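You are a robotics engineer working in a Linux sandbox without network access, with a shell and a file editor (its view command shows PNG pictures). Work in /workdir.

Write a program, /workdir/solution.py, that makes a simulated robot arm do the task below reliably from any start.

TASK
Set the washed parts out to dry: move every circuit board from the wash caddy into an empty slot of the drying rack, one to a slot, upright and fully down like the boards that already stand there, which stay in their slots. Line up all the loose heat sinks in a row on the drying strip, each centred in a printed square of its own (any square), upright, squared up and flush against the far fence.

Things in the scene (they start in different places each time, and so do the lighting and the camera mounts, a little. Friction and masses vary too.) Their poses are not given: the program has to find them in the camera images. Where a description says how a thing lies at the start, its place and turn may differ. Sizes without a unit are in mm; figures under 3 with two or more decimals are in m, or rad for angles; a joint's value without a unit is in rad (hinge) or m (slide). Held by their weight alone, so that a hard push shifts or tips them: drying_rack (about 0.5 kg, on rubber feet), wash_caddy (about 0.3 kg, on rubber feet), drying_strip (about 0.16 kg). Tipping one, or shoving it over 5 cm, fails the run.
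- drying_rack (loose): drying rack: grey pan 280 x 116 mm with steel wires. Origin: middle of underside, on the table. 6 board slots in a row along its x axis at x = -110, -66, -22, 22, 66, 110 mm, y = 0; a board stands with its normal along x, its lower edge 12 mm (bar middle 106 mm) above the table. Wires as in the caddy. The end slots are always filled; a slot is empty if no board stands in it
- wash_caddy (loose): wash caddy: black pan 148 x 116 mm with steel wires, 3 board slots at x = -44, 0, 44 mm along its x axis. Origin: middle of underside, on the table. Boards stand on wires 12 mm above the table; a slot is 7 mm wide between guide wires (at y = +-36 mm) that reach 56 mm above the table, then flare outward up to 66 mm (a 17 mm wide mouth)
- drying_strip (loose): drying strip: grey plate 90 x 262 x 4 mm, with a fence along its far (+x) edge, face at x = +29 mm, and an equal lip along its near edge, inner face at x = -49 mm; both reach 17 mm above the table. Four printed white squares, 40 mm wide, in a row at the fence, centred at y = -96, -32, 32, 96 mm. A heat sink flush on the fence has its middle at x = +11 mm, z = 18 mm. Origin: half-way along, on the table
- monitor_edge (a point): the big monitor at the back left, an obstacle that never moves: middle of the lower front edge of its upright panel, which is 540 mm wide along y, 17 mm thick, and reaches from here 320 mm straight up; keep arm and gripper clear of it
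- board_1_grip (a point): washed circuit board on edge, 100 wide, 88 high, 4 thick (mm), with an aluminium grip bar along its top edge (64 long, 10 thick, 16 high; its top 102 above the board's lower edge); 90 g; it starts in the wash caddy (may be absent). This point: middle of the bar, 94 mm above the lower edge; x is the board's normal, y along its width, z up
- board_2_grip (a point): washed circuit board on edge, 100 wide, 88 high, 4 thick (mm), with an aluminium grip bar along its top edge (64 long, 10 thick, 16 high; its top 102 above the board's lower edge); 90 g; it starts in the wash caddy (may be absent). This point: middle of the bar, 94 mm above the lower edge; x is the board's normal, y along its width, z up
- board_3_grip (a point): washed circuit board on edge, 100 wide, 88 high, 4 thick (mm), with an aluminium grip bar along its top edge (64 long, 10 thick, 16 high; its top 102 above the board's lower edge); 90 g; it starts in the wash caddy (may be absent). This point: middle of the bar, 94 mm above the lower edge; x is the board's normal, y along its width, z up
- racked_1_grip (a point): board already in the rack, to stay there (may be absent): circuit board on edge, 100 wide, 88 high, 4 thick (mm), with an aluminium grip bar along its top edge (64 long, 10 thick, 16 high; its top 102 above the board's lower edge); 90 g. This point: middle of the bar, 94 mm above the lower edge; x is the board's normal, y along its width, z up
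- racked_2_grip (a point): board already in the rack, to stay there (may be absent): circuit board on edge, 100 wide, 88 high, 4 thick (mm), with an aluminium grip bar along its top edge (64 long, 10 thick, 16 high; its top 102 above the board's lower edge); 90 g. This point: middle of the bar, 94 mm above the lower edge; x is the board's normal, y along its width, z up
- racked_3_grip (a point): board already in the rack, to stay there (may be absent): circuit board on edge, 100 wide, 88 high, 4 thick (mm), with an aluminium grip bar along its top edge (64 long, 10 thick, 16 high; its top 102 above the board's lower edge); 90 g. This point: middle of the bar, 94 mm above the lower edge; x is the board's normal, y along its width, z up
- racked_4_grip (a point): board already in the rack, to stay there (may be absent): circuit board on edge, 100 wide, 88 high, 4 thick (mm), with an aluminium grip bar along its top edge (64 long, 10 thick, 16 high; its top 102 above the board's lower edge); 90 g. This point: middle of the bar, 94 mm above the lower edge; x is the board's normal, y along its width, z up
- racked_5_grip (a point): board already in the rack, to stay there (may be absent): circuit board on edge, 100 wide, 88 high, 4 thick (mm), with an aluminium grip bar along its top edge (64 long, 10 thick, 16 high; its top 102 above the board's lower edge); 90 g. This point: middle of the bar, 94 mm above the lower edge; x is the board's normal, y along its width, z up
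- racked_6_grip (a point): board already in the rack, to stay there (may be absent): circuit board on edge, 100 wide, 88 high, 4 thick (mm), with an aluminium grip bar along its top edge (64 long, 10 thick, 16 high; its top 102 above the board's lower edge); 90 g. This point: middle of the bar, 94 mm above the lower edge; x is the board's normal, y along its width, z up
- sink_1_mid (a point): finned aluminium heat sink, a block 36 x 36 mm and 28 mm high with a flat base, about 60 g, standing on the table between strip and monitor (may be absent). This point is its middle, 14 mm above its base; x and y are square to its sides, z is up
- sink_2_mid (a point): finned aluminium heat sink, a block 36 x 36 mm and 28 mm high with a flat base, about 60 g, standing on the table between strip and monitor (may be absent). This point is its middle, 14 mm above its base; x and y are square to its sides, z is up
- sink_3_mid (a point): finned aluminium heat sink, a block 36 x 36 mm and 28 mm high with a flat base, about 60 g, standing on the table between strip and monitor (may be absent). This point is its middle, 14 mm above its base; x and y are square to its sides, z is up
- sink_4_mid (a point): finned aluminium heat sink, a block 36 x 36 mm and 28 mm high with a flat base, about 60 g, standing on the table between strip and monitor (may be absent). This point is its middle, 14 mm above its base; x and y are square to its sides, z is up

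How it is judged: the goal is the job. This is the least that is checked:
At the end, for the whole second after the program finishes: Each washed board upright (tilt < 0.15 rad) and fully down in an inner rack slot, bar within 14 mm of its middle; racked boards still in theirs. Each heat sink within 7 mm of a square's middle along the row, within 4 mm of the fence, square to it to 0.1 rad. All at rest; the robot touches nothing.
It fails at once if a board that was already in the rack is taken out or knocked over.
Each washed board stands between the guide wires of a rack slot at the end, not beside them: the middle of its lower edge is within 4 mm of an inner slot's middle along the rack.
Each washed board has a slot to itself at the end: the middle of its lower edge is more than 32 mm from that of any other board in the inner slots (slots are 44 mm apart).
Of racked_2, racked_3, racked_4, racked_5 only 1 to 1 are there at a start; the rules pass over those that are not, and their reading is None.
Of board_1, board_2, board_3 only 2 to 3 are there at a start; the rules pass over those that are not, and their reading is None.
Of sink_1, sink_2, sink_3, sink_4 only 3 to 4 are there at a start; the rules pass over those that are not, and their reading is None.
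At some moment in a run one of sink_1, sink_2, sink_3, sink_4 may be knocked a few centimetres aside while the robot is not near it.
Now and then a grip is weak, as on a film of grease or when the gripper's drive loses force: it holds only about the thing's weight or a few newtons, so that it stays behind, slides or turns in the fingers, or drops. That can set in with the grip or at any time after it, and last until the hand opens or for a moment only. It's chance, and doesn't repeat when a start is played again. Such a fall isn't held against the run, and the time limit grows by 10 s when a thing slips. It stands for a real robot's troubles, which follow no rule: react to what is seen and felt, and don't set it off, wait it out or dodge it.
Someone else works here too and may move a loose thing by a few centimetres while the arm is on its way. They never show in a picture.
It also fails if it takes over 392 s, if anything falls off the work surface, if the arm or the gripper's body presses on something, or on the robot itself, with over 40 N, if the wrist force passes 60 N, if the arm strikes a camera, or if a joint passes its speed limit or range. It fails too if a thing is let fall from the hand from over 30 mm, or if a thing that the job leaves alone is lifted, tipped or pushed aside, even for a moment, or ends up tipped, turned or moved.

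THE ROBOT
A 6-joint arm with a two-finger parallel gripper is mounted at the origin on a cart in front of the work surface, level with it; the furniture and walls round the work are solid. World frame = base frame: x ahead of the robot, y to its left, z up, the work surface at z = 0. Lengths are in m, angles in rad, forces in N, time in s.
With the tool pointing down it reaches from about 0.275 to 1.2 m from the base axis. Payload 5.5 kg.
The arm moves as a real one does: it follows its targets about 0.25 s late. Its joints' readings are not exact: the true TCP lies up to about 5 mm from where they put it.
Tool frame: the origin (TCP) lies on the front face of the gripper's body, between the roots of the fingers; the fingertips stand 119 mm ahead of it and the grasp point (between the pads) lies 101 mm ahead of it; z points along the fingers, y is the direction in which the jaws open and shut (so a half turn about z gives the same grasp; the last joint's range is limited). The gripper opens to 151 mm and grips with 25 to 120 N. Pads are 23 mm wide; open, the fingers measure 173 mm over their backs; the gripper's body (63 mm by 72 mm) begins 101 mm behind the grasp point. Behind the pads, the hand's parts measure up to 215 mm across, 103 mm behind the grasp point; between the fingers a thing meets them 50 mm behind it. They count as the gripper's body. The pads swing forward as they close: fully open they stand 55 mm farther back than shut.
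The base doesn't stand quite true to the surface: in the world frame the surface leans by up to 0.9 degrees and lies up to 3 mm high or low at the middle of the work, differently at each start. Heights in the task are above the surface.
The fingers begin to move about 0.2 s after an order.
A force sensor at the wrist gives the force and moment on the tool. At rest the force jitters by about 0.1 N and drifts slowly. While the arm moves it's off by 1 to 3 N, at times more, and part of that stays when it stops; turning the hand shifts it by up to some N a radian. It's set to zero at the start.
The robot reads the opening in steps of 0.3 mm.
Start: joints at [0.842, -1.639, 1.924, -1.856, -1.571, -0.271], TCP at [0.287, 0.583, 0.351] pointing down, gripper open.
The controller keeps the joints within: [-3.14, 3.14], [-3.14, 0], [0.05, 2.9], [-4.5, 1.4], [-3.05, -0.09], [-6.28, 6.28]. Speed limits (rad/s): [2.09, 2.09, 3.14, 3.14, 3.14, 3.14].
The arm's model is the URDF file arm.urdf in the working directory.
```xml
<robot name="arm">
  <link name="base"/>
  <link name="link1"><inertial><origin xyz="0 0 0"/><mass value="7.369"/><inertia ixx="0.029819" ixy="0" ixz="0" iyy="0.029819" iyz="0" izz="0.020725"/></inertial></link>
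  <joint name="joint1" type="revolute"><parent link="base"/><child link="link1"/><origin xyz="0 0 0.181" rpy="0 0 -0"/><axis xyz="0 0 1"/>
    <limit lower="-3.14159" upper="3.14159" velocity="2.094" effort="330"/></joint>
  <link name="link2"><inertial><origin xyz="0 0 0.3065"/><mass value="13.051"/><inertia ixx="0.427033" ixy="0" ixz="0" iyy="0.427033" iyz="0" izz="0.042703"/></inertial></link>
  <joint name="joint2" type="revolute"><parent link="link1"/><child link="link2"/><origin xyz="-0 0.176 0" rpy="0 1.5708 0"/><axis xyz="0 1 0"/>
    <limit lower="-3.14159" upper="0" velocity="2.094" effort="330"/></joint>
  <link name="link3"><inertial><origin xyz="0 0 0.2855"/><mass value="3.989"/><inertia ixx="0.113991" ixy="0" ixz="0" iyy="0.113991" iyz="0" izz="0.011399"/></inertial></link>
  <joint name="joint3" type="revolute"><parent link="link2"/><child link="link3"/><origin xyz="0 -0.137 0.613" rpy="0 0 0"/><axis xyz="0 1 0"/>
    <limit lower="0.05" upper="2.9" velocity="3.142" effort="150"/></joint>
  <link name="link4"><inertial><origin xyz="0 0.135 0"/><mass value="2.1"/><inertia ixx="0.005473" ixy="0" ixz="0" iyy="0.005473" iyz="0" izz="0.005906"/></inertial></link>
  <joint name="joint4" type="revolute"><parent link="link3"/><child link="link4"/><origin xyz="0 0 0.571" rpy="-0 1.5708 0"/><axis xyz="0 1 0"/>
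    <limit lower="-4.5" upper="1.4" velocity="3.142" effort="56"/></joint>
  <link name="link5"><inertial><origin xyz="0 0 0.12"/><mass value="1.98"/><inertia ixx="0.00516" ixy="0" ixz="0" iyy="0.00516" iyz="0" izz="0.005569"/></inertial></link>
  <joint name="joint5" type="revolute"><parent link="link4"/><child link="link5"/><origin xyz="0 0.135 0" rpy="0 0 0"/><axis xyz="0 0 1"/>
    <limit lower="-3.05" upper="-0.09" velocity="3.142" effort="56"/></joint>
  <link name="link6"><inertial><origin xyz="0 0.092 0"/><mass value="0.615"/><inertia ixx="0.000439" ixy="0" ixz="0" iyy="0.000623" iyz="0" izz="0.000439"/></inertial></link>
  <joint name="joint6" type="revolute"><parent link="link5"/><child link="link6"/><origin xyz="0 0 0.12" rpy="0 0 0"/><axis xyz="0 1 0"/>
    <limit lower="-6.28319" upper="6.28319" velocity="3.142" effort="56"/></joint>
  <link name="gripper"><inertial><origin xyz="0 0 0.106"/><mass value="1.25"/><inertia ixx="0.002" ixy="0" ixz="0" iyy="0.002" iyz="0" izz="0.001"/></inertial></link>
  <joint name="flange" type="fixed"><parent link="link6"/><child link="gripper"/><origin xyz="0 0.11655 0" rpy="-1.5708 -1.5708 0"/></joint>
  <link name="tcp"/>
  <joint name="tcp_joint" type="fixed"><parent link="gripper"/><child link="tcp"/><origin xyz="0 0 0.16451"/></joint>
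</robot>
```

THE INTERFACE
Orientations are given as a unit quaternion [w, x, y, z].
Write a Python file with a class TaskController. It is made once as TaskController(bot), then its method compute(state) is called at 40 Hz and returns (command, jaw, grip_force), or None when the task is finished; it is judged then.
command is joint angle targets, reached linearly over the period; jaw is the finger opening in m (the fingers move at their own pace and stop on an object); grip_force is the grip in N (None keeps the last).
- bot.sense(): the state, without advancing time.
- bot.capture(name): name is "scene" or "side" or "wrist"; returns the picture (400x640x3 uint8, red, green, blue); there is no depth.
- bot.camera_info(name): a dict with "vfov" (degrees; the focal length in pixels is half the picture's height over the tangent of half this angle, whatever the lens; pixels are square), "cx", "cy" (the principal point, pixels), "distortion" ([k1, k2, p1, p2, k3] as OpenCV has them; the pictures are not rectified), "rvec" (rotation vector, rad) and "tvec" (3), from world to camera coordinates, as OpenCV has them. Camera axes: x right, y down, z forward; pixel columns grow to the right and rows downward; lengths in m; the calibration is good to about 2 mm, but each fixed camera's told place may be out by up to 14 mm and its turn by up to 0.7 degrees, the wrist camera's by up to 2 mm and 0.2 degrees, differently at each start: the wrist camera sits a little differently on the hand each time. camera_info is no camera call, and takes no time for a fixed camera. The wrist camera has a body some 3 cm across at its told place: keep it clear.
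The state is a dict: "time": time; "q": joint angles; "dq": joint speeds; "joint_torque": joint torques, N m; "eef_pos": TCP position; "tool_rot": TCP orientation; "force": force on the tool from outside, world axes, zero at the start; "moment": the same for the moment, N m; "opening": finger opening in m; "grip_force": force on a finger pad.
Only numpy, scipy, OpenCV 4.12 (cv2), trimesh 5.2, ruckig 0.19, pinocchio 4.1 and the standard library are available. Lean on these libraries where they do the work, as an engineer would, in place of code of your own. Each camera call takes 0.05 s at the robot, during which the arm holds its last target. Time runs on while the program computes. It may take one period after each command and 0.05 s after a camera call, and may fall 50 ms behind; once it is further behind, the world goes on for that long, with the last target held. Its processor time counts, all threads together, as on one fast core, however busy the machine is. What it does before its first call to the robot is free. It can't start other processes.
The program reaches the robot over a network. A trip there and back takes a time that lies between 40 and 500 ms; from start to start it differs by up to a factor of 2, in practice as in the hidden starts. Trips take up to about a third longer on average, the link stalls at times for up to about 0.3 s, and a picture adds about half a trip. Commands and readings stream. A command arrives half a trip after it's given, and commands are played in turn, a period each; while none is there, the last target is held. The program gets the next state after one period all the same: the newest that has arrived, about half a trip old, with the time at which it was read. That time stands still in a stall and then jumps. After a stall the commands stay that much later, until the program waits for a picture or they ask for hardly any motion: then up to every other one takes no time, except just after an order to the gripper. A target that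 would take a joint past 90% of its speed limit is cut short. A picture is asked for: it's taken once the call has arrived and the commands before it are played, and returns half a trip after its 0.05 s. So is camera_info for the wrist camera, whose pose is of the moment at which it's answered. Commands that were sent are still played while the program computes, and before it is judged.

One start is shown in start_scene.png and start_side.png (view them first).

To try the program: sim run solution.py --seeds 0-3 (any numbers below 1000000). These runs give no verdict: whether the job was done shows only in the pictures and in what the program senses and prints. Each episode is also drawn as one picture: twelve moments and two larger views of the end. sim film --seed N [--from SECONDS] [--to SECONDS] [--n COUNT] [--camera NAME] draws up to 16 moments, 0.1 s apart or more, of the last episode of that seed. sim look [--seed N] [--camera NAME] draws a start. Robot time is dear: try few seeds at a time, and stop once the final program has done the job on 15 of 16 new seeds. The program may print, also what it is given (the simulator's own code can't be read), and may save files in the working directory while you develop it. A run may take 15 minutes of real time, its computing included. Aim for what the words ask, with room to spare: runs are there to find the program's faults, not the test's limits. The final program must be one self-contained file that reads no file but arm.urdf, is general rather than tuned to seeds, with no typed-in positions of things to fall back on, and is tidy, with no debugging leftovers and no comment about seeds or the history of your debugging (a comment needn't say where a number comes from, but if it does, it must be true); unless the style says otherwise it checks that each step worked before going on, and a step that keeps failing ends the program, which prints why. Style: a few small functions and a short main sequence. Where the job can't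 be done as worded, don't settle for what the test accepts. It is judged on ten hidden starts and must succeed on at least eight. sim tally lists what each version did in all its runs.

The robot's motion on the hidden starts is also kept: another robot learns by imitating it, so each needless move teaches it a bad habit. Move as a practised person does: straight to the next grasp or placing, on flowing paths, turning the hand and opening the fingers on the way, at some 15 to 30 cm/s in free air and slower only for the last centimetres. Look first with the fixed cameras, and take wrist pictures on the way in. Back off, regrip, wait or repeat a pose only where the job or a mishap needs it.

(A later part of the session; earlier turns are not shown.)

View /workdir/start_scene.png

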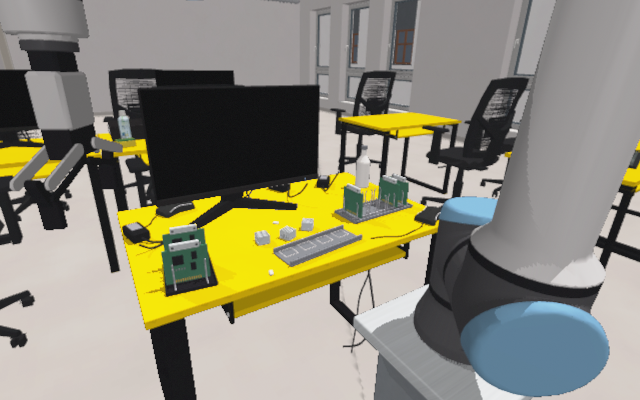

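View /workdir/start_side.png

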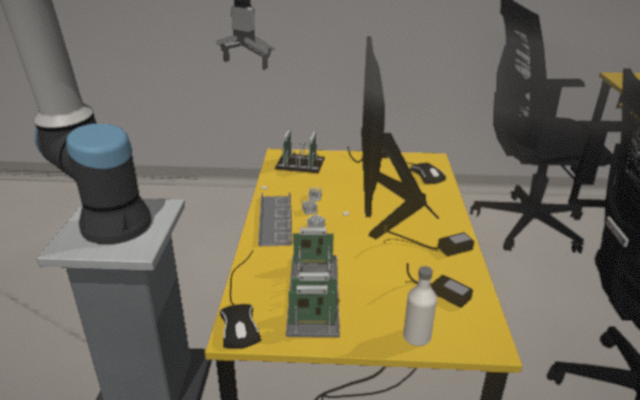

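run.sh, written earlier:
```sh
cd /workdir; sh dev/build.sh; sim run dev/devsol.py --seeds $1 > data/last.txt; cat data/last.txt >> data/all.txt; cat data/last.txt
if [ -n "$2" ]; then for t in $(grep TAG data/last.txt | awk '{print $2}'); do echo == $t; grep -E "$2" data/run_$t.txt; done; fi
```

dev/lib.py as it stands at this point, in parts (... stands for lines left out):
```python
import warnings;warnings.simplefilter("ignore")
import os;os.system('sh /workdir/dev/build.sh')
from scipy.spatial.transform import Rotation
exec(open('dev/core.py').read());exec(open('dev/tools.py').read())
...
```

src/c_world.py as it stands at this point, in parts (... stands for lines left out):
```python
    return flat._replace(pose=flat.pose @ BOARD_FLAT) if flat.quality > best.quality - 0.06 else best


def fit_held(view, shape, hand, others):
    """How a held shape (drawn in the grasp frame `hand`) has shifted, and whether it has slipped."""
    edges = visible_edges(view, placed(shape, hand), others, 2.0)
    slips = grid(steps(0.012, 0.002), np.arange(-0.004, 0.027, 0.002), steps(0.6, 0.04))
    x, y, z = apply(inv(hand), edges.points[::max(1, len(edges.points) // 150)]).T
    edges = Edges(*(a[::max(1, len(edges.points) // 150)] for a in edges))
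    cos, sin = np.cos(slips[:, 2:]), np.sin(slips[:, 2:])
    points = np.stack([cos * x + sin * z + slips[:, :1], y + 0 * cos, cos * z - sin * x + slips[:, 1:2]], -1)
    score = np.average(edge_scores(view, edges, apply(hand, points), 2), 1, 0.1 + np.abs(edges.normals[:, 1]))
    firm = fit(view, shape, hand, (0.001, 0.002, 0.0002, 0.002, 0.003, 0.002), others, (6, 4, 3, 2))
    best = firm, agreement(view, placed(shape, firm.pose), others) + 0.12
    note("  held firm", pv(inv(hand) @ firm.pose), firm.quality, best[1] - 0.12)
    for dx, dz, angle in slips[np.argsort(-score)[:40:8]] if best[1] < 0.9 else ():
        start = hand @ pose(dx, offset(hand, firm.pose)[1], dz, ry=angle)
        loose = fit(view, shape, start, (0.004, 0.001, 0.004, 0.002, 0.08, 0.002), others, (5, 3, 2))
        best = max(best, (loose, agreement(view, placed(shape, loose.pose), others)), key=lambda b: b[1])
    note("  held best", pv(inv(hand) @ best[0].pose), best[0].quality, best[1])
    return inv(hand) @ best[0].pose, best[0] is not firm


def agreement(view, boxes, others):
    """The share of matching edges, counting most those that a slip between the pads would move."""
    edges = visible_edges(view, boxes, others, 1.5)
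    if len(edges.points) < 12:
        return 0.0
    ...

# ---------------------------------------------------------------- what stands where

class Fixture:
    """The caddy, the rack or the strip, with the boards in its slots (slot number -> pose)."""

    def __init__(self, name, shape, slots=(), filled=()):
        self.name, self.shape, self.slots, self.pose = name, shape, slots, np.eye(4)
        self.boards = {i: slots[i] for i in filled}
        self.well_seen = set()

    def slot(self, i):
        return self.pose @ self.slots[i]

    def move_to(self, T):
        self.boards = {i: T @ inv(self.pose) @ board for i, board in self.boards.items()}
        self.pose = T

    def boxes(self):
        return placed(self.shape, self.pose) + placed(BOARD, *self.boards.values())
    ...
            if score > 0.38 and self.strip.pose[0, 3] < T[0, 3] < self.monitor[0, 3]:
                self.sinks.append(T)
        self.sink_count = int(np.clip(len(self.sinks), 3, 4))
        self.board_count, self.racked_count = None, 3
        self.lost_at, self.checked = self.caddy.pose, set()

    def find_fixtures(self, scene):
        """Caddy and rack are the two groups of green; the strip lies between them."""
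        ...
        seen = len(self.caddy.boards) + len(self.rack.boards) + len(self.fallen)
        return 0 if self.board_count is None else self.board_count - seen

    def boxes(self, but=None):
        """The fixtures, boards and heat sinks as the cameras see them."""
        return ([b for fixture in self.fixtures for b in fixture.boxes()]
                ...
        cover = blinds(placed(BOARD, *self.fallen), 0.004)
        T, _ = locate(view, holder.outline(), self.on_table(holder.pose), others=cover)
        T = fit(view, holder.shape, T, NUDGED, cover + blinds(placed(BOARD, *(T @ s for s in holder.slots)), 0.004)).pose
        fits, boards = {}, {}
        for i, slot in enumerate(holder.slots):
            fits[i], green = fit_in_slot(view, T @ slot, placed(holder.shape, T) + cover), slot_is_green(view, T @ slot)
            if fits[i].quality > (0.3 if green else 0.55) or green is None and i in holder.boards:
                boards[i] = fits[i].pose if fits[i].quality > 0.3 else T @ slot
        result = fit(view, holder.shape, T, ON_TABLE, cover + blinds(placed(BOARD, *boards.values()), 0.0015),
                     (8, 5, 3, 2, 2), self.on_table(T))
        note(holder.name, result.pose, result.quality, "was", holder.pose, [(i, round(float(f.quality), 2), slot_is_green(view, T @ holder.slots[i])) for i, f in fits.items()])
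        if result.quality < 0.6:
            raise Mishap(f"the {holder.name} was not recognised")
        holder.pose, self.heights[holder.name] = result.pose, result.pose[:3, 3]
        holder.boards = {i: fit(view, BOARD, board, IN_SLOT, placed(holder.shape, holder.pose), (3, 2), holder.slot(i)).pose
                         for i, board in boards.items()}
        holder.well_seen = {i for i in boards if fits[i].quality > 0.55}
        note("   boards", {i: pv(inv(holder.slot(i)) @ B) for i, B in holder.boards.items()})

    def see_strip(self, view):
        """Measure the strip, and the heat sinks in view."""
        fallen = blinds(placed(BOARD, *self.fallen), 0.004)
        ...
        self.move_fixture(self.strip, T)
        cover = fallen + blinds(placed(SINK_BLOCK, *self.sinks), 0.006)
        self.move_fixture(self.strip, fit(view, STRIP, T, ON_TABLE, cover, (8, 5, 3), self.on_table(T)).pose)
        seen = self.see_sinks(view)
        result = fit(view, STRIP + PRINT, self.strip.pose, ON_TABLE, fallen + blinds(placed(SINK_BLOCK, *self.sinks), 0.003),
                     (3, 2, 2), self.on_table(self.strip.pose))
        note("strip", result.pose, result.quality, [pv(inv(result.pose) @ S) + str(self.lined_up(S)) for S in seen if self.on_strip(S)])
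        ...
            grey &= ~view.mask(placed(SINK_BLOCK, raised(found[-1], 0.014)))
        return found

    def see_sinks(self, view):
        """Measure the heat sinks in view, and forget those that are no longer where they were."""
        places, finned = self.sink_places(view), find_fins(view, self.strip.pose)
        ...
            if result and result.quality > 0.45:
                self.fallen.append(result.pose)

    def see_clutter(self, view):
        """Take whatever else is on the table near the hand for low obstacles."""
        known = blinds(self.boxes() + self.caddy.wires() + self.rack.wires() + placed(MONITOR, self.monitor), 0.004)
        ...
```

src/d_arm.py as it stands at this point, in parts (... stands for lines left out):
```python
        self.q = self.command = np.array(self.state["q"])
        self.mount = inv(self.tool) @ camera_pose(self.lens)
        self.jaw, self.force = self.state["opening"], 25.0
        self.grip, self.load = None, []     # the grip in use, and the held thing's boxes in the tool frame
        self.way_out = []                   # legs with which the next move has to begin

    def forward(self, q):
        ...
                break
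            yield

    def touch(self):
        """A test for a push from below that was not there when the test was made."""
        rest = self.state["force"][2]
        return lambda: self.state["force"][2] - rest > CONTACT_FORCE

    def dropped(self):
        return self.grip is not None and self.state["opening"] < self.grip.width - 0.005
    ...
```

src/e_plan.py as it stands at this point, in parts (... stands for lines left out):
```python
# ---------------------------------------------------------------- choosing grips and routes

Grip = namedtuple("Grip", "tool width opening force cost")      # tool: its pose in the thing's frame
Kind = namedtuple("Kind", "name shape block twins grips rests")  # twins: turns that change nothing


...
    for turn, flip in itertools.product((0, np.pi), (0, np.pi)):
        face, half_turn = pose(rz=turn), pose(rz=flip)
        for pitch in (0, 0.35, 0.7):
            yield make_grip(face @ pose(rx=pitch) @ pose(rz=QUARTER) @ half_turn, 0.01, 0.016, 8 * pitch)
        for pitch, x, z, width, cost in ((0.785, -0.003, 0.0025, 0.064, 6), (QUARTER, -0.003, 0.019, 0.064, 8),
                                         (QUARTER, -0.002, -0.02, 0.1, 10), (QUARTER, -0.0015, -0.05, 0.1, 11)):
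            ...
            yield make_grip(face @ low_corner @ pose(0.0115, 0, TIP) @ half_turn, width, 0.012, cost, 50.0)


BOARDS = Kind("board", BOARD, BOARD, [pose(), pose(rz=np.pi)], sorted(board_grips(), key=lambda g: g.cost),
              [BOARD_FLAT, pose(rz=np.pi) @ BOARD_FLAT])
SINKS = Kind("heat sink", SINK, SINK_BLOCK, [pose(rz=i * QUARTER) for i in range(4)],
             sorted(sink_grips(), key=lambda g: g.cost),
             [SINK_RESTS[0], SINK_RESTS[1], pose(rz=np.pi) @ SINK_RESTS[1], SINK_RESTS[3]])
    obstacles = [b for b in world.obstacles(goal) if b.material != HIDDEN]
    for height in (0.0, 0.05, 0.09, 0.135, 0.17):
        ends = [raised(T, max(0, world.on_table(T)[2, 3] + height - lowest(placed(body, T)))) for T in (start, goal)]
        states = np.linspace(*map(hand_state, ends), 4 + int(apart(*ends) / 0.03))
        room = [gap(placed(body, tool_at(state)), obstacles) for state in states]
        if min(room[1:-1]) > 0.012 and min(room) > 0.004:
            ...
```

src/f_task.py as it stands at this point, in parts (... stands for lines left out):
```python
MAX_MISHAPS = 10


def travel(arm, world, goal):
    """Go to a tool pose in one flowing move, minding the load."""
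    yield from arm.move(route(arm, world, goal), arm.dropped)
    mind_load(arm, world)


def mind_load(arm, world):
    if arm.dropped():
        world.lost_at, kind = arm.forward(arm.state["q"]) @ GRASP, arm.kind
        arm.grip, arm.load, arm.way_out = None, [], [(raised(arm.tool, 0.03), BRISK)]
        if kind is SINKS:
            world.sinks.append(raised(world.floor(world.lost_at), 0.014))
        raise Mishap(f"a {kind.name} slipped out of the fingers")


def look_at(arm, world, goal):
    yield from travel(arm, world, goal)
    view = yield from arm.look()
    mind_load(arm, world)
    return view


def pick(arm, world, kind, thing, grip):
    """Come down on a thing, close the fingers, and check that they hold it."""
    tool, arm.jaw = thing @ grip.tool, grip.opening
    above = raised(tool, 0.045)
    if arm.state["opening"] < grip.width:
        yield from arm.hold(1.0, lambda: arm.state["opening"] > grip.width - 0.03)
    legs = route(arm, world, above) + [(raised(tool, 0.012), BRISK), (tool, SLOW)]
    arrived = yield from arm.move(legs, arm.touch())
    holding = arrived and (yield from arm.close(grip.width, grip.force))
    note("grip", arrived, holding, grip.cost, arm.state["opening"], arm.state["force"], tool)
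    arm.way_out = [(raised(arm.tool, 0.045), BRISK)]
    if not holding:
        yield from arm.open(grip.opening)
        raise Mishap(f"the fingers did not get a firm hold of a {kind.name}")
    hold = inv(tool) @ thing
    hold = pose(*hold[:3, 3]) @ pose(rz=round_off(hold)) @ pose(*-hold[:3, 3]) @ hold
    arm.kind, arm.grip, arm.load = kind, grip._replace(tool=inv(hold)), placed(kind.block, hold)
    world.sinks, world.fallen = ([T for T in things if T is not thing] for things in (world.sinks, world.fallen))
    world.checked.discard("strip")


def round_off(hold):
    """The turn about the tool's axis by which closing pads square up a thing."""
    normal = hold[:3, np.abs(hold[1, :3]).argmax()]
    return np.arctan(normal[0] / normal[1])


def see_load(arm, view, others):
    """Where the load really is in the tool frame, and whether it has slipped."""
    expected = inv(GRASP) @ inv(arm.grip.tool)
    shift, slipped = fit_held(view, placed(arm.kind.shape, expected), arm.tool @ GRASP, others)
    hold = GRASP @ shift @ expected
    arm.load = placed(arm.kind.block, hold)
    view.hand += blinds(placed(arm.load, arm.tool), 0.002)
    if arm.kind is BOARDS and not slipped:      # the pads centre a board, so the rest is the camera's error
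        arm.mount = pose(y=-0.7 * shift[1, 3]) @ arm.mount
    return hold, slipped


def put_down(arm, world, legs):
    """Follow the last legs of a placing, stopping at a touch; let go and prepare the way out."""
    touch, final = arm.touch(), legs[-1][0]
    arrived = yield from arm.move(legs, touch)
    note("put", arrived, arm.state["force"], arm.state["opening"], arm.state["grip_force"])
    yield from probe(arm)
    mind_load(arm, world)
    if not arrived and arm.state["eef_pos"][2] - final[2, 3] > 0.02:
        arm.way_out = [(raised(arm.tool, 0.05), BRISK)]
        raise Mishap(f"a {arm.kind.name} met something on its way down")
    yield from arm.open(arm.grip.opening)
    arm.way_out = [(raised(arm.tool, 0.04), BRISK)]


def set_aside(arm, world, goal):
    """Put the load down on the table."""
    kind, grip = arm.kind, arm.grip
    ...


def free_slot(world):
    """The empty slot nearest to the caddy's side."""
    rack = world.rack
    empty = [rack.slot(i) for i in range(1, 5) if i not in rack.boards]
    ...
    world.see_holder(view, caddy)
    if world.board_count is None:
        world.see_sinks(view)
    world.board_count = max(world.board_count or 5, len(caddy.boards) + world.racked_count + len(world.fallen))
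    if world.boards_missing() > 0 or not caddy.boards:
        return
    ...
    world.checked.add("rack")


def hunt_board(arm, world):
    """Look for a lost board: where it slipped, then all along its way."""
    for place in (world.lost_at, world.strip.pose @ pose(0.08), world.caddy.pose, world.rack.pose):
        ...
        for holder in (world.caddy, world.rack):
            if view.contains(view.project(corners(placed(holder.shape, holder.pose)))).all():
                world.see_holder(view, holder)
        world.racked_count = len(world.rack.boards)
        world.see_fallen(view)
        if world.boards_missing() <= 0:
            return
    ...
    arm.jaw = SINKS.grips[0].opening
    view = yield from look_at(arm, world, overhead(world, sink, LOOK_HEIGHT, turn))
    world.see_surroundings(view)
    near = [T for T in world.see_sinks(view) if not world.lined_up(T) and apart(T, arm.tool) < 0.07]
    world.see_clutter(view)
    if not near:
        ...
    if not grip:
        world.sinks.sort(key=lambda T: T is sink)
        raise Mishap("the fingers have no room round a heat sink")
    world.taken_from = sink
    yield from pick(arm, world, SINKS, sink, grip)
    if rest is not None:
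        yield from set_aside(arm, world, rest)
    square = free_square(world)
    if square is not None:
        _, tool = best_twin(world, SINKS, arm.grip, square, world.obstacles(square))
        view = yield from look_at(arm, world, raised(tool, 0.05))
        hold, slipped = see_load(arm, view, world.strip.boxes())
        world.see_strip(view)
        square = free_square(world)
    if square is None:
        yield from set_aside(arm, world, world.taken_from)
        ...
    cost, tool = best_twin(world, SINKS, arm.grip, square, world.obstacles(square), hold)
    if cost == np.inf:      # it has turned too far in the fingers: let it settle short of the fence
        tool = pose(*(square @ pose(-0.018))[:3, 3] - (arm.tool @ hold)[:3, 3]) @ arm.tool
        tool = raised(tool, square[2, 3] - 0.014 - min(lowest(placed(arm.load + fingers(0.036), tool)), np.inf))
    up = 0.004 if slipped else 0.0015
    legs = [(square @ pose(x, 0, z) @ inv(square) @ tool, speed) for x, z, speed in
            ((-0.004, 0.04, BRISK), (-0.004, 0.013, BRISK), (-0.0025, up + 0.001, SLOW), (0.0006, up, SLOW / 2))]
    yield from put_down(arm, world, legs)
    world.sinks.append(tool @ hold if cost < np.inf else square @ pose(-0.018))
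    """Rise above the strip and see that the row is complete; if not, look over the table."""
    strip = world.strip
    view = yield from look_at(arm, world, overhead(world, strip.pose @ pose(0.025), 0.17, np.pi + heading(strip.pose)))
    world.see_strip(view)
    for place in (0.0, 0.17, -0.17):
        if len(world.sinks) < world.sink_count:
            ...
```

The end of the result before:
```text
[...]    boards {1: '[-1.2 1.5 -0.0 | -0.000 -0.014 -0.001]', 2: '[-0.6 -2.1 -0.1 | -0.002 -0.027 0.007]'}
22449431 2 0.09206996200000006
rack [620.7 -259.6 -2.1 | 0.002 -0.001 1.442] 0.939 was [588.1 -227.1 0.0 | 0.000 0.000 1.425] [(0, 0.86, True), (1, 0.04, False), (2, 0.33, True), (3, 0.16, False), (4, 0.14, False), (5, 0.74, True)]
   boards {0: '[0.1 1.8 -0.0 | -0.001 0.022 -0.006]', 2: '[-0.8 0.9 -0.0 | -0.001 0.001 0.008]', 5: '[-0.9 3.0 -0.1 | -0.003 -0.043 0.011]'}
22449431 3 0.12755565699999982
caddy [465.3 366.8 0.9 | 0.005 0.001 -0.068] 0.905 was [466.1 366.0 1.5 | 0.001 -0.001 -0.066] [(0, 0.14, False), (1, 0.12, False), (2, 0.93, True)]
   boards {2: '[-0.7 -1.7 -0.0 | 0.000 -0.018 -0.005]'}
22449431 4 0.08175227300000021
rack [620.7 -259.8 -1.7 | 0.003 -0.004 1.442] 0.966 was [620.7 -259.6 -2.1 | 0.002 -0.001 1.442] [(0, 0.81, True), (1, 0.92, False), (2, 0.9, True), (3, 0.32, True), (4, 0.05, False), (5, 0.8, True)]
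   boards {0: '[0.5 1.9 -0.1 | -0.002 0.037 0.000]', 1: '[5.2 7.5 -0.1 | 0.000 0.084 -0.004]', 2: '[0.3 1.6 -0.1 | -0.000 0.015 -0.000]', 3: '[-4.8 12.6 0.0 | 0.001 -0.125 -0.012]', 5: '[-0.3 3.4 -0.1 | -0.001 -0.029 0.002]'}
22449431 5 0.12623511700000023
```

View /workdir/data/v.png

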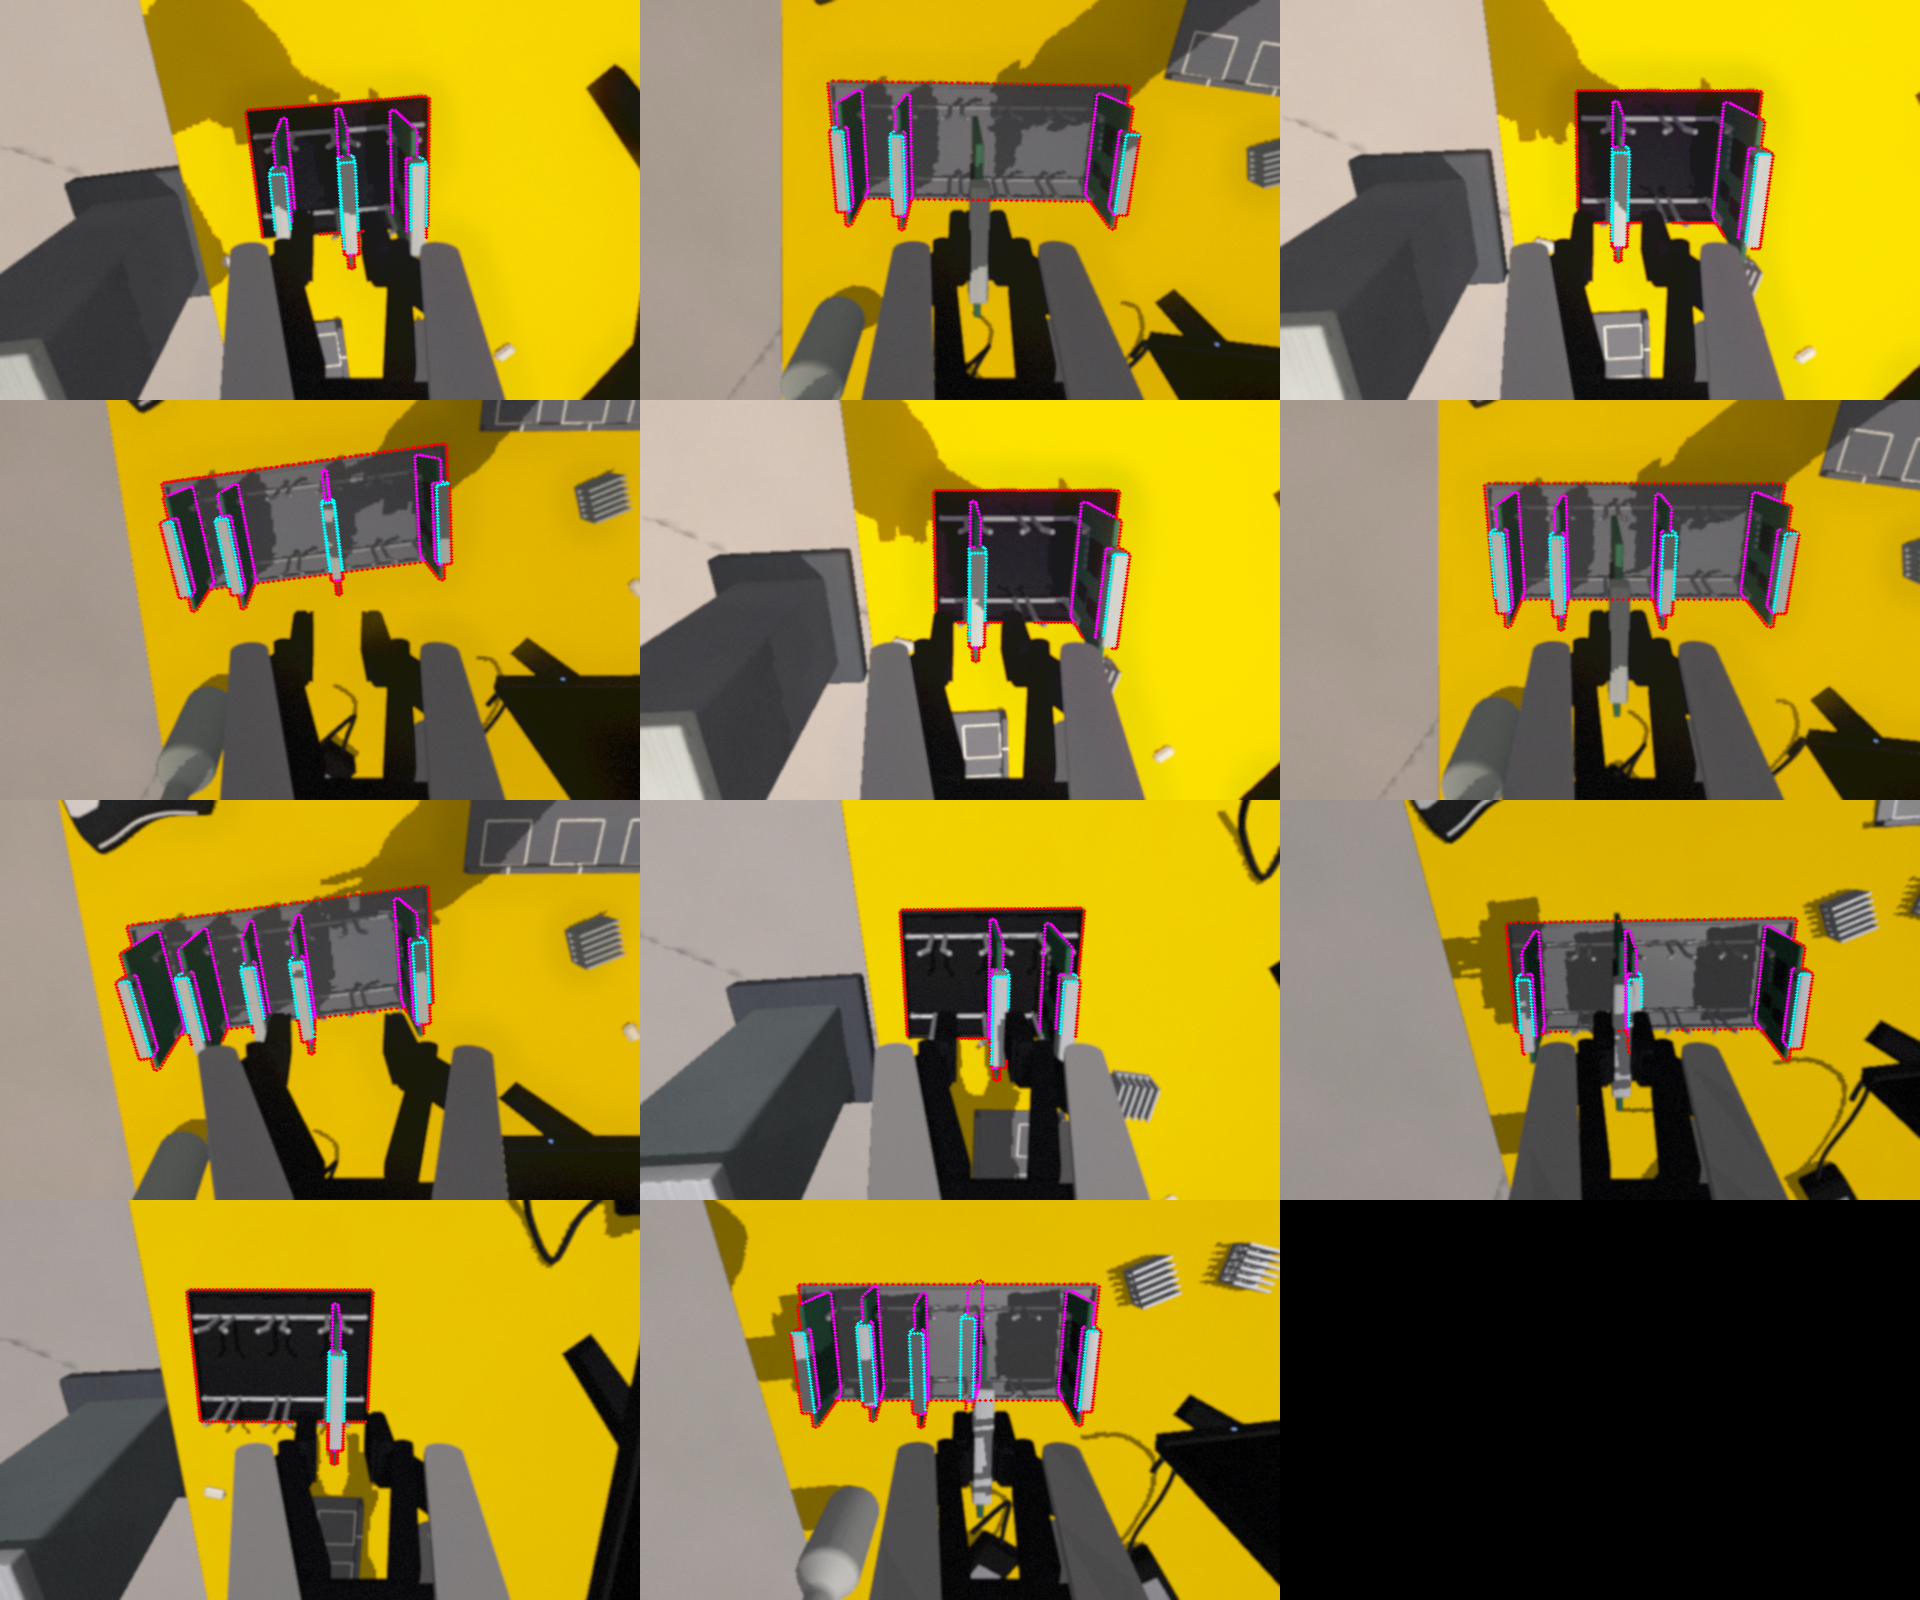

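```bash
cd /workdir; cat > dev/ed.py <<'E'
def sub(f,a,b):
    p='/workdir/src/'+f;s=open(p).read()
    assert s.count(a)==1,(f,s.count(a),a[:70]);open(p,'w').write(s.replace(a,b))
def between(f,a,z,b):
    p='/workdir/src/'+f;s=open(p).read()
    assert s.count(a)==1,(f,s.count(a),a[:70]);i=s.index(a);j=s.index(z,i+1) if z else len(s);open(p,'w').write(s[:i]+b+s[j:])
E
cat > /tmp/e1.py <<'E'
import sys;sys.path.insert(0,'/workdir/dev')
from ed import *
W='c_world.py'
between(W,'def fit_held(','def agreement(','''def fit_held(view, shape, hand, others):
    """How a held shape (drawn in the grasp frame `hand`) has shifted, and how much lower still it may hang."""
    edges = visible_edges(view, placed(shape, hand), others, 2.0)
    edges = Edges(*(a[::max(1, len(edges.points) // 150)] for a in edges))
    slips = grid(steps(0.012, 0.002), np.arange(-0.004, 0.027, 0.002), steps(0.6, 0.04))
    x, y, z = apply(inv(hand), edges.points).T
    cos, sin = np.cos(slips[:, 2:]), np.sin(slips[:, 2:])
    points = np.stack([cos * x + sin * z + slips[:, :1], y + 0 * cos, cos * z - sin * x + slips[:, 1:2]], -1)
    score = np.average(edge_scores(view, edges, apply(hand, points), 2), 1, 0.1 + np.abs(edges.normals[:, 1]))
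    firm = fit(view, shape, hand, (0.001, 0.002, 0.0002, 0.002, 0.003, 0.002), others, (6, 4, 3, 2)).pose
    starts = [firm] + [hand @ pose(dx, offset(hand, firm)[1], dz, ry=angle)
                       for dx, dz, angle in slips[np.argsort(-score)[:30:10]]]
    fits = [firm] + [fit(view, shape, T, (0.004, 0.001, 0.004, 0.002, 0.08, 0.002), others, (5, 3, 2)).pose
                     for T in starts]
    match = [agreement(view, placed(shape, T), others) for T in fits]
    loose = fits[1 + np.argmax(match[1:])]
    note("  held firm", pv(inv(hand) @ firm), match[0], "loose", pv(inv(hand) @ loose), max(match[1:]))
    if max(match) > match[0] + 0.2:
        return inv(hand) @ loose, 0.004
    return inv(hand) @ firm, np.clip(offset(hand, loose)[2], 0, 0.008)


''')
between(W,'class Fixture:','    def move_to','''class Fixture:
    """The caddy, the rack or the strip, with the boards in its slots (slot number -> pose)."""

    def __init__(self, name, shape, slots=(), filled=()):
        self.name, self.shape, self.slots, self.pose = name, shape, slots, np.eye(4)
        self.boards = {i: slots[i] for i in filled}
        self.sure = set()       # the slots in which a board has been seen clearly

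    def slot(self, i):
        return self.pose @ self.slots[i]

    def nearest(self, T):
        return min(range(len(self.slots)), key=lambda i: apart(self.slot(i), T))

''')
sub(W,'''        self.board_count, self.racked_count = None, 3
        self.lost_at, self.checked = self.caddy.pose, set()
''','''        self.board_count, self.rack.sure = None, {0, 5}
        self.taken_from, self.lost_at, self.checked = None, self.caddy.pose, set()
''')
sub(W,'''    def boxes(self, but=None):''','''    def take(self, thing):
        """Note that a thing is now in the hand."""
        self.taken_from, i = thing, self.caddy.nearest(thing)
        self.sinks, self.fallen = ([T for T in things if T is not thing] for things in (self.sinks, self.fallen))
        if apart(self.caddy.slot(i), thing) < 0.015 and thing[2, 2] > 0.98:
            self.caddy.boards.pop(i, None)
            self.caddy.sure.discard(i)
        self.checked.discard("strip")

    def lose(self, is_sink, place):
        """Note that the held thing has slipped out; close to where it was taken, it has stayed there."""
        self.lost_at, i = place, self.caddy.nearest(self.taken_from)
        stayed = apart(place, self.taken_from) < 0.06
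        if is_sink:
            self.sinks.append(self.taken_from if stayed else raised(self.floor(place), 0.014))
        elif stayed and apart(self.caddy.slot(i), self.taken_from) < 0.015:
            self.caddy.boards[i] = self.taken_from

    def boxes(self, but=None):''')
between(W,'        fits, boards = {}, {}','        result = fit(view, holder.shape, T, ON_TABLE','''        fits, boards = {}, {}
        for i, slot in enumerate(holder.slots):
            fits[i], green = fit_in_slot(view, T @ slot, placed(holder.shape, T) + cover), slot_is_green(view, T @ slot)
            if fits[i].quality > (0.4 if green else 0.6):
                boards[i] = fits[i].pose
            elif i in holder.sure or i in holder.boards and green is not False:
                boards[i] = T @ slot
''')
sub(W,"holder.well_seen = {i for i in boards if fits[i].quality > 0.55}","holder.sure |= {i for i in boards if fits[i].quality > 0.6}")
sub(W,'''    def see_strip(self, view):''','''    def see_strip(self, view, everything=False):''')
sub(W,"seen = self.see_sinks(view)\n        result","seen = self.see_sinks(view, np.inf if everything else 0)\n        result")
between(W,'    def see_sinks(','    def see_clutter','''    def see_sinks(self, view, radius=np.inf):
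        """Measure the heat sinks that are within a radius of the hand or not where they were."""
        places, finned = self.sink_places(view), find_fins(view, self.strip.pose)
        places = finned + [T for T in places if all(apart(T, other) > 0.025 for other in finned)]
        fixed = self.caddy.boxes() + self.rack.boxes() + placed(STRIP + PRINT, self.strip.pose) + placed(BOARD, *self.fallen)
        seen = []
        for i, place in enumerate(places):
            shown = view.shows(apply(place, CORNERS * (0.022, 0.022, 0.014) + (0, 0, 0.014))).mean()
            unmoved = any(apart(S, place) < (0.004 if i < len(finned) else 0.007) for S in self.sinks)
            if (shown < (0.85 if i < len(finned) else 0.6) or place[0, 3] > self.monitor[0, 3] + 0.02
                    or unmoved and apart(place, view.hand[0].pose) > radius):
                continue
            neighbours = blinds(placed(SINK_BLOCK, *(raised(T, 0.014) for T in places if T is not place)), 0)
            others = [b for b in fixed + neighbours if apart(b.pose, place) < b.half.max() + 0.05]
            result = fit_sink(view, self.floor(place), others, i < len(finned))
            note("  sink", i < len(finned), result.pose, result.quality, result.count)
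            if result.quality > (0.4 if i < len(finned) else 0.55) and all(apart(result.pose, T) > 0.026 for T in seen):
                seen.append(result.pose)
        moved = [T for T in seen if all(apart(T, S) > 0.033 for S in self.sinks)]

        def gone(S):        # on the grey strip a sink is easily overlooked, so more is asked there
            plain = view.shows(apply(S, CORNERS * 0.02)).mean() > 0.9 and all(apart(S, T) > 0.02 for T in places)
            return plain and (not self.on_strip(S) or apart(S, view.hand[0].pose) < radius
                              or any(apart(S, T) < 0.09 for T in moved))

        self.sinks = seen + [S for S in self.sinks if all(apart(S, T) > 0.033 for T in seen) and not gone(S)]
        note("  sinks", *self.sinks)
        return seen

    def see_fallen(self, view):
        """Measure the boards in view that stand in no slot."""
        self.fallen = []
        for _ in range(self.boards_missing()):
            known = [*self.caddy.boards.values(), *self.rack.boards.values(), *self.fallen]
            for patch in green_patches(view, blinds(placed(BOARD, *known), 0.005))[:2]:
                result = fit_fallen_board(view, patch, self.on_table, self.boxes())
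                if result.quality > 0.45 and all(np.linalg.norm(offset(T, result.pose)[:3]) > 0.025 for T in known):
                    self.fallen.append(result.pose)
                    break

''')
A='d_arm.py'
sub(A,'''        self.grip, self.load = None, []     # the grip in use, and the held thing's boxes in the tool frame
''','''        self.kind = self.grip = None        # what is held, and how
        self.load = []                      # the held thing's boxes in the tool frame
''')
sub(A,'''    def touch(self):
        """A test for a push from below that was not there when the test was made."""
        rest = self.state["force"][2]
        return lambda: self.state["force"][2] - rest > CONTACT_FORCE
''','''    def upset(self):
        """A test for a new push from below, or for a grip that has since lost its force."""
        push, grip = self.state["force"][2], self.state["grip_force"] * bool(self.grip)
        return lambda: self.state["force"][2] - push > CONTACT_FORCE or self.state["grip_force"] < 0.5 * grip - 5
''')
P='e_plan.py'
sub(P,'''Kind = namedtuple("Kind", "name shape block twins grips rests")  # twins: turns that change nothing''',
'''Kind = namedtuple("Kind", "name shape block lift twins grips rests")    # twins: turns that change nothing''')
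sub(P,"0.01, 0.016, 8 * pitch","0.01, 0.019, 8 * pitch")
sub(P,'BOARD, BOARD, [pose()','BOARD, BOARD, 0.125, [pose()')
sub(P,'SINK, SINK_BLOCK, [pose','SINK, SINK_BLOCK, 0.045, [pose')
sub(P,"apart(*ends) / 0.03","apart(*ends) / 0.02")
T='f_task.py'
between(T,'def travel(','def round_off','''def mind_load(arm, world):
    if arm.dropped():
        world.lose(arm.kind is SINKS, arm.forward(arm.state["q"]) @ GRASP)
        arm.grip, arm.load, arm.way_out = None, [], [(raised(arm.tool, 0.02), BRISK)]
        raise Mishap(f"a {arm.kind.name} slipped out of the fingers")


def look_at(arm, world, goal):
    """Go to a tool pose in one flowing move, minding the load, and take a picture."""
    yield from arm.move(route(arm, world, goal), arm.dropped)
    mind_load(arm, world)
    view = yield from arm.look()
    mind_load(arm, world)
    return view


def pick(arm, world, kind, thing, grip):
    """Come down on a thing, close the fingers, and check that they hold it."""
    tool, arm.jaw = thing @ grip.tool, grip.opening
    yield from arm.hold(1.0, lambda: arm.state["opening"] > grip.width - 0.03)
    legs = route(arm, world, raised(tool, 0.045)) + [(raised(tool, 0.012), BRISK), (tool, SLOW)]
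    arrived = yield from arm.move(legs, arm.upset())
    holding = arrived and (yield from arm.close(grip.width, grip.force))
    note("grip", arrived, holding, grip.cost, arm.state["opening"], arm.state["force"], tool)
    arm.way_out = [(raised(arm.tool, 0.045), BRISK)]
    if not holding:
        yield from arm.open(grip.opening)
        raise Mishap(f"the fingers did not get a firm hold of a {kind.name}")
    hold = inv(tool) @ thing
    hold = pose(*hold[:3, 3]) @ pose(rz=round_off(hold)) @ pose(*-hold[:3, 3]) @ hold
    arm.kind, arm.grip, arm.load = kind, grip._replace(tool=inv(hold)), placed(kind.block, hold)
    arm.way_out.append((raised(tool, kind.lift), FAST))
    world.take(thing)


''')
between(T,'def see_load(','def set_aside','''def see_load(arm, view, others):
    """Where the load really is in the tool frame, and how far above its seat to let it go."""
    expected = inv(GRASP) @ inv(arm.grip.tool)
    shift, doubt = fit_held(view, placed(arm.kind.shape, expected), arm.tool @ GRASP, others)
    hold = GRASP @ shift @ expected
    arm.load = placed(arm.kind.block, hold)
    view.hand += blinds(placed(arm.load, arm.tool), 0.002)
    if arm.kind is BOARDS:      # the pads centre a board, so the rest is the camera's error
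        arm.mount = pose(y=-0.7 * shift[1, 3]) @ arm.mount
    return hold, doubt + (0.0015 if arm.grip.cost < 3 else 0.004)


def put_down(arm, world, legs):
    """Follow the last legs of a placing, stopping at a touch or a slip; let go and prepare the way out."""
    arrived = yield from arm.move(legs, arm.upset())
    note("put", arrived, arm.state["force"], arm.state["opening"], arm.state["grip_force"])
    yield from probe(arm)
    mind_load(arm, world)
    if not arrived and arm.state["eef_pos"][2] - legs[-1][0][2, 3] > 0.02:
        arm.way_out = [(raised(arm.tool, 0.05), BRISK)]
        raise Mishap(f"a {arm.kind.name} slipped or met something on its way down")
    yield from arm.open(arm.grip.opening)
    arm.way_out = [(raised(arm.tool, 0.04), BRISK)]


''')
sub(T,'"""The empty slot nearest to the caddy\'s side."""','"""The empty slot farthest from the caddy."""')
between(T,'    world.board_count = max(','def hunt_board','''        world.board_count = len(world.rack.boards) + 2
    world.board_count = max(world.board_count, world.board_count - world.boards_missing())
    if not caddy.boards:
        return
    i = min(caddy.boards, key=lambda i: apart(caddy.slot(i), arm.tool))
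    if i not in caddy.sure or apart(caddy.slot(i), arm.tool) > 0.06:
        if apart(caddy.slot(i), arm.tool) < 0.015:
            del caddy.boards[i]
        raise Mishap("a board in the caddy was not seen clearly")
    x, y, _, _, _, turn = offset(caddy.slot(i), caddy.boards[i])
    board = caddy.slot(i) @ pose(np.clip(x / 2, -0.0015, 0.0015), y, 0, rz=np.clip(turn / 2, -0.015, 0.015))
    yield from pick(arm, world, BOARDS, board, grip_on(board))


def rack_board(arm, world):
    """Stand the held board in an empty slot."""
    rack, slot, known = world.rack, free_slot(world), len(world.rack.boards)
    world.checked.discard("rack")
    _, tool = best_twin(world, BOARDS, arm.grip, slot, world.obstacles(slot))
    view = yield from look_at(arm, world, raised(tool, BOARDS.lift))
    hold, clearance = see_load(arm, view, rack.boxes())
    world.see_holder(view, rack)
    if len(rack.boards) < min(known, 3):    # then one of them is behind the held board
        hidden = rack.nearest(arm.tool @ pose(y=0.008))
        rack.boards[hidden] = rack.slot(hidden)
    slot = free_slot(world)
    cost, tool = best_twin(world, BOARDS, arm.grip, slot, world.obstacles(slot), hold)
    if cost == np.inf:
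        raise Mishap("the hand has no room to stand the board in the rack")
    arm.way_out = [(raised(tool, max(0.114, arm.tool[2, 3] - tool[2, 3] - 0.012)), BRISK)]
    tool = raised(tool, clearance)
    yield from put_down(arm, world, [(raised(tool, 0.065), BRISK), (raised(tool, 0.012), GENTLE), (tool, SLOW)])
    rack.boards[rack.nearest(slot)] = world.lost_at = slot


def check_rack(arm, world):
    """On leaving the rack for the heat sinks, see that every board stands in its slot."""
    place = pose(*0.85 * world.rack.pose[:3, 3] + 0.15 * world.strip.pose[:3, 3])
    arm.jaw = SINKS.grips[0].opening
    view = yield from look_at(arm, world, overhead(world, place, 0.2))
    world.see_holder(view, world.rack)
    world.see_sinks(view)
    world.checked.add("rack")


''')
sub(T,"        world.racked_count = len(world.rack.boards)\n","")
sub(T,"world.see_sinks(view) if not world.lined_up","world.see_sinks(view, 0.08) if not world.lined_up")
sub(T,"    world.taken_from = sink\n","")
sub(T,'''raised(tool, 0.05))
        hold, slipped =''','''square @ pose(0.022, 0, 0.05) @ inv(square) @ tool)
        hold, up =''')
sub(T,"    up = 0.004 if slipped else 0.0015\n","")
sub(T,"(0.0006, up,","(0, up,")
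sub(T,"min(lowest(placed(arm.load + fingers(0.036), tool)), np.inf)","lowest(placed(arm.load + fingers(0.036), tool))")
sub(T,"    world.see_strip(view)\n    for place","    world.see_strip(view, everything=True)\n    for place")
E
python /tmp/e1.py; sed -i 's/PROBE=True/PROBE=False/' dev/hooks.py
cat >> dev/hooks.py <<'E'
_c=TaskController.compute
def _timed(self,state):
    t=time.process_time();o=_c(self,state);t=time.process_time()-t
    if t>0.1: note('CPU %.2f'%t)
    return o
TaskController.compute=_timed
E
sh dev/run.sh 1-2 'STEP|MISH|held|grip|put|CPU|Trace'
```

```text
seed 1: ran (63.88 s, 3.56 s of it while the program computed)
  peaks (forces smoothed over 0.04 s; joint_speed as a share of its limit): {'wrist_N': 5.54, 'joint_speed': 0.46}; upsets: ['sink_2 knocked at 41.3 s']
  printed:
    TAG 22498121
    62.4 s: a heat sink is not where it was
    Done: 6 boards in the rack, 3 heat sinks in line.
seed 2: ran (117.91 s, 5.3 s of it while the program computed)
  peaks (forces smoothed over 0.04 s; joint_speed as a share of its limit): {'wrist_N': 2.24, 'joint_speed': 0.37}; upsets: ['sink_1 was moved 19 mm at 4.7 s', 'sink_4 knocked at 55.0 s']
  printed:
    TAG 22498116
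    15.8 s: a board in the caddy was not seen clearly
    28.1 s: a lost board was not found
    37.9 s: a lost board was not found
    47.8 s: a lost board was not found
    57.6 s: a lost board was not found
    67.3 s: a lost board was not found
    77.1 s: a lost board was not found
    86.9 s: a lost board was not found
    96.7 s: a lost board was not found
    106.4 s: a lost board was not found
    116.3 s: a lost board was not found
    Stopped: too many mishaps, the last being that a lost board was not found
seed 1 drawn, picture: /workdir/pics/film_23_1.png
seed 2 drawn, picture: /workdir/pics/film_23_2.png
2 run
== 22498121
   0.1 STEP fetch_board
   0.1 CPU 0.68
   3.4 CPU 0.17
   5.6 grip True True 0 0.009 [2.012 0.958 2.889] [496.3 317.4 206.4 | -3.141 -0.000 1.522]
   5.6 STEP rack_board
   8.9   held firm [0.5 -2.5 0.0 | -0.000 -0.000 -0.000] 0.770 loose [0.0 -2.4 1.2 | -0.001 -0.007 -0.001] 0.780
   8.9 CPU 0.31
  11.2 put True [-0.71   4.894 -1.291] 0.009 26.132
  11.7 STEP fetch_board
  14.8 CPU 0.11
  16.9 grip True True 0 0.009 [0.033 0.687 3.041] [454.0 316.1 206.6 | -3.141 0.004 1.520]
  16.9 STEP rack_board
  20.2   held firm [0.4 -0.8 0.0 | -0.000 -0.000 -0.001] 0.789 loose [-1.1 -0.6 3.5 | -0.001 -0.021 -0.000] 0.773
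  20.2 CPU 0.33
  22.4 put True [-0.417  4.261 -1.355] 0.009 26.268
  22.9 STEP fetch_board
  27.8 grip True True 0 0.009 [0.547 0.592 4.701] [542.1 311.1 206.4 | -3.141 0.002 1.520]
  27.8 STEP rack_board
  30.9   held firm [0.6 -0.3 0.0 | -0.001 -0.000 -0.001] 0.788 loose [-0.9 -0.1 3.5 | -0.001 -0.018 -0.001] 0.775
  30.9 CPU 0.31
  33.1 put True [-1.163  4.396 -1.238] 0.009 26.283
  33.6 STEP check_rack
  34.7 STEP fetch_sink
  34.7 CPU 0.24
  39.2 grip True True 0 0.035 [2.861 3.867 3.832] [545.3 25.6 123.0 | -3.139 0.000 -2.727]
  39.2 STEP line_up_sink
  40.5   held firm [-0.0 0.1 0.0 | 0.000 -0.000 -0.000] 0.870 loose [-0.3 0.1 0.5 | 0.000 -0.002 0.000] 0.870
  40.5 CPU 0.37
  42.5 put True [-0.265  4.34  -0.69 ] 0.035 26.040
  43.0 STEP fetch_sink
  44.7 CPU 0.13
  47.0 grip True True 0 0.035 [-8.289  3.958 19.32 ] [573.2 128.8 122.9 | -3.138 0.002 -3.113]
  47.0 STEP line_up_sink
  48.5   held firm [0.3 -0.1 0.0 | 0.000 -0.001 -0.000] 0.876 loose [0.2 -0.0 0.3 | 0.000 -0.007 -0.000] 0.880
  48.5 CPU 0.40
  50.4 put True [-0.503  4.07  -0.61 ] 0.035 25.985
  50.8 STEP fetch_sink
  55.0 grip True True 0 0.035 [0.11  4.101 4.547] [531.8 237.1 123.3 | -3.139 -0.002 -1.627]
  55.0 STEP line_up_sink
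  56.9   held firm [-0.5 0.1 -0.0 | -0.000 -0.001 0.001] 0.891 loose [-0.2 0.1 -0.4 | -0.000 -0.008 0.001] 0.891
  56.9 CPU 0.36
  58.8 put True [-0.336  4.604 -0.566] 0.035 25.338
  59.3 STEP check_strip
  60.6 STEP fetch_sink
  60.6 CPU 0.14
  61.9 MISHAP a heat sink is not where it was
== 22498116
   0.1 STEP fetch_board
   0.1 CPU 0.68
   3.1 CPU 0.16
   5.3 grip True True 0 0.009 [0.768 0.231 2.901] [465.5 367.4 208.3 | 3.141 -0.001 1.505]
   5.3 STEP rack_board
   8.9   held firm [0.3 -0.5 0.0 | -0.001 0.000 0.001] 0.751 loose [-1.1 -0.2 3.7 | -0.001 -0.010 0.001] 0.815
   8.9 CPU 0.31
  11.4 put True [-1.011  0.816 -1.342] 0.009 26.284
  11.9 STEP fetch_board
  15.3 MISHAP a board in the caddy was not seen clearly
  15.3 STEP hunt_board
  15.3 CPU 0.13
  19.1 CPU 0.18
  24.1 CPU 0.12
  27.6 MISHAP a lost board was not found
  27.6 STEP hunt_board
  27.6 CPU 0.16
  29.1 CPU 0.18
  34.0 CPU 0.10
  37.4 MISHAP a lost board was not found
  37.4 STEP hunt_board
  37.4 CPU 0.17
  39.0 CPU 0.17
  43.8 CPU 0.11
  47.4 MISHAP a lost board was not found
  47.4 STEP hunt_board
  47.4 CPU 0.15
  48.8 CPU 0.17
  53.7 CPU 0.11
  57.1 MISHAP a lost board was not found
  57.1 STEP hunt_board
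  57.1 CPU 0.16
  58.6 CPU 0.18
  63.4 CPU 0.11
  66.8 MISHAP a lost board was not found
  66.8 STEP hunt_board
  66.8 CPU 0.17
  68.3 CPU 0.18
  73.2 CPU 0.11
  76.6 MISHAP a lost board was not found
  76.6 STEP hunt_board
  76.6 CPU 0.17
  78.1 CPU 0.16
  83.0 CPU 0.10
  86.4 MISHAP a lost board was not found
  86.4 STEP hunt_board
  86.4 CPU 0.15
  87.9 CPU 0.17
  92.8 CPU 0.10
  96.2 MISHAP a lost board was not found
  96.2 STEP hunt_board
  96.2 CPU 0.18
  97.7 CPU 0.17
 102.5 CPU 0.10
 106.0 MISHAP a lost board was not found
 106.0 STEP hunt_board
 106.0 CPU 0.16
 107.5 CPU 0.18
 112.3 CPU 0.10
 115.8 MISHAP a lost board was not found
 115.8 CPU 0.16
```

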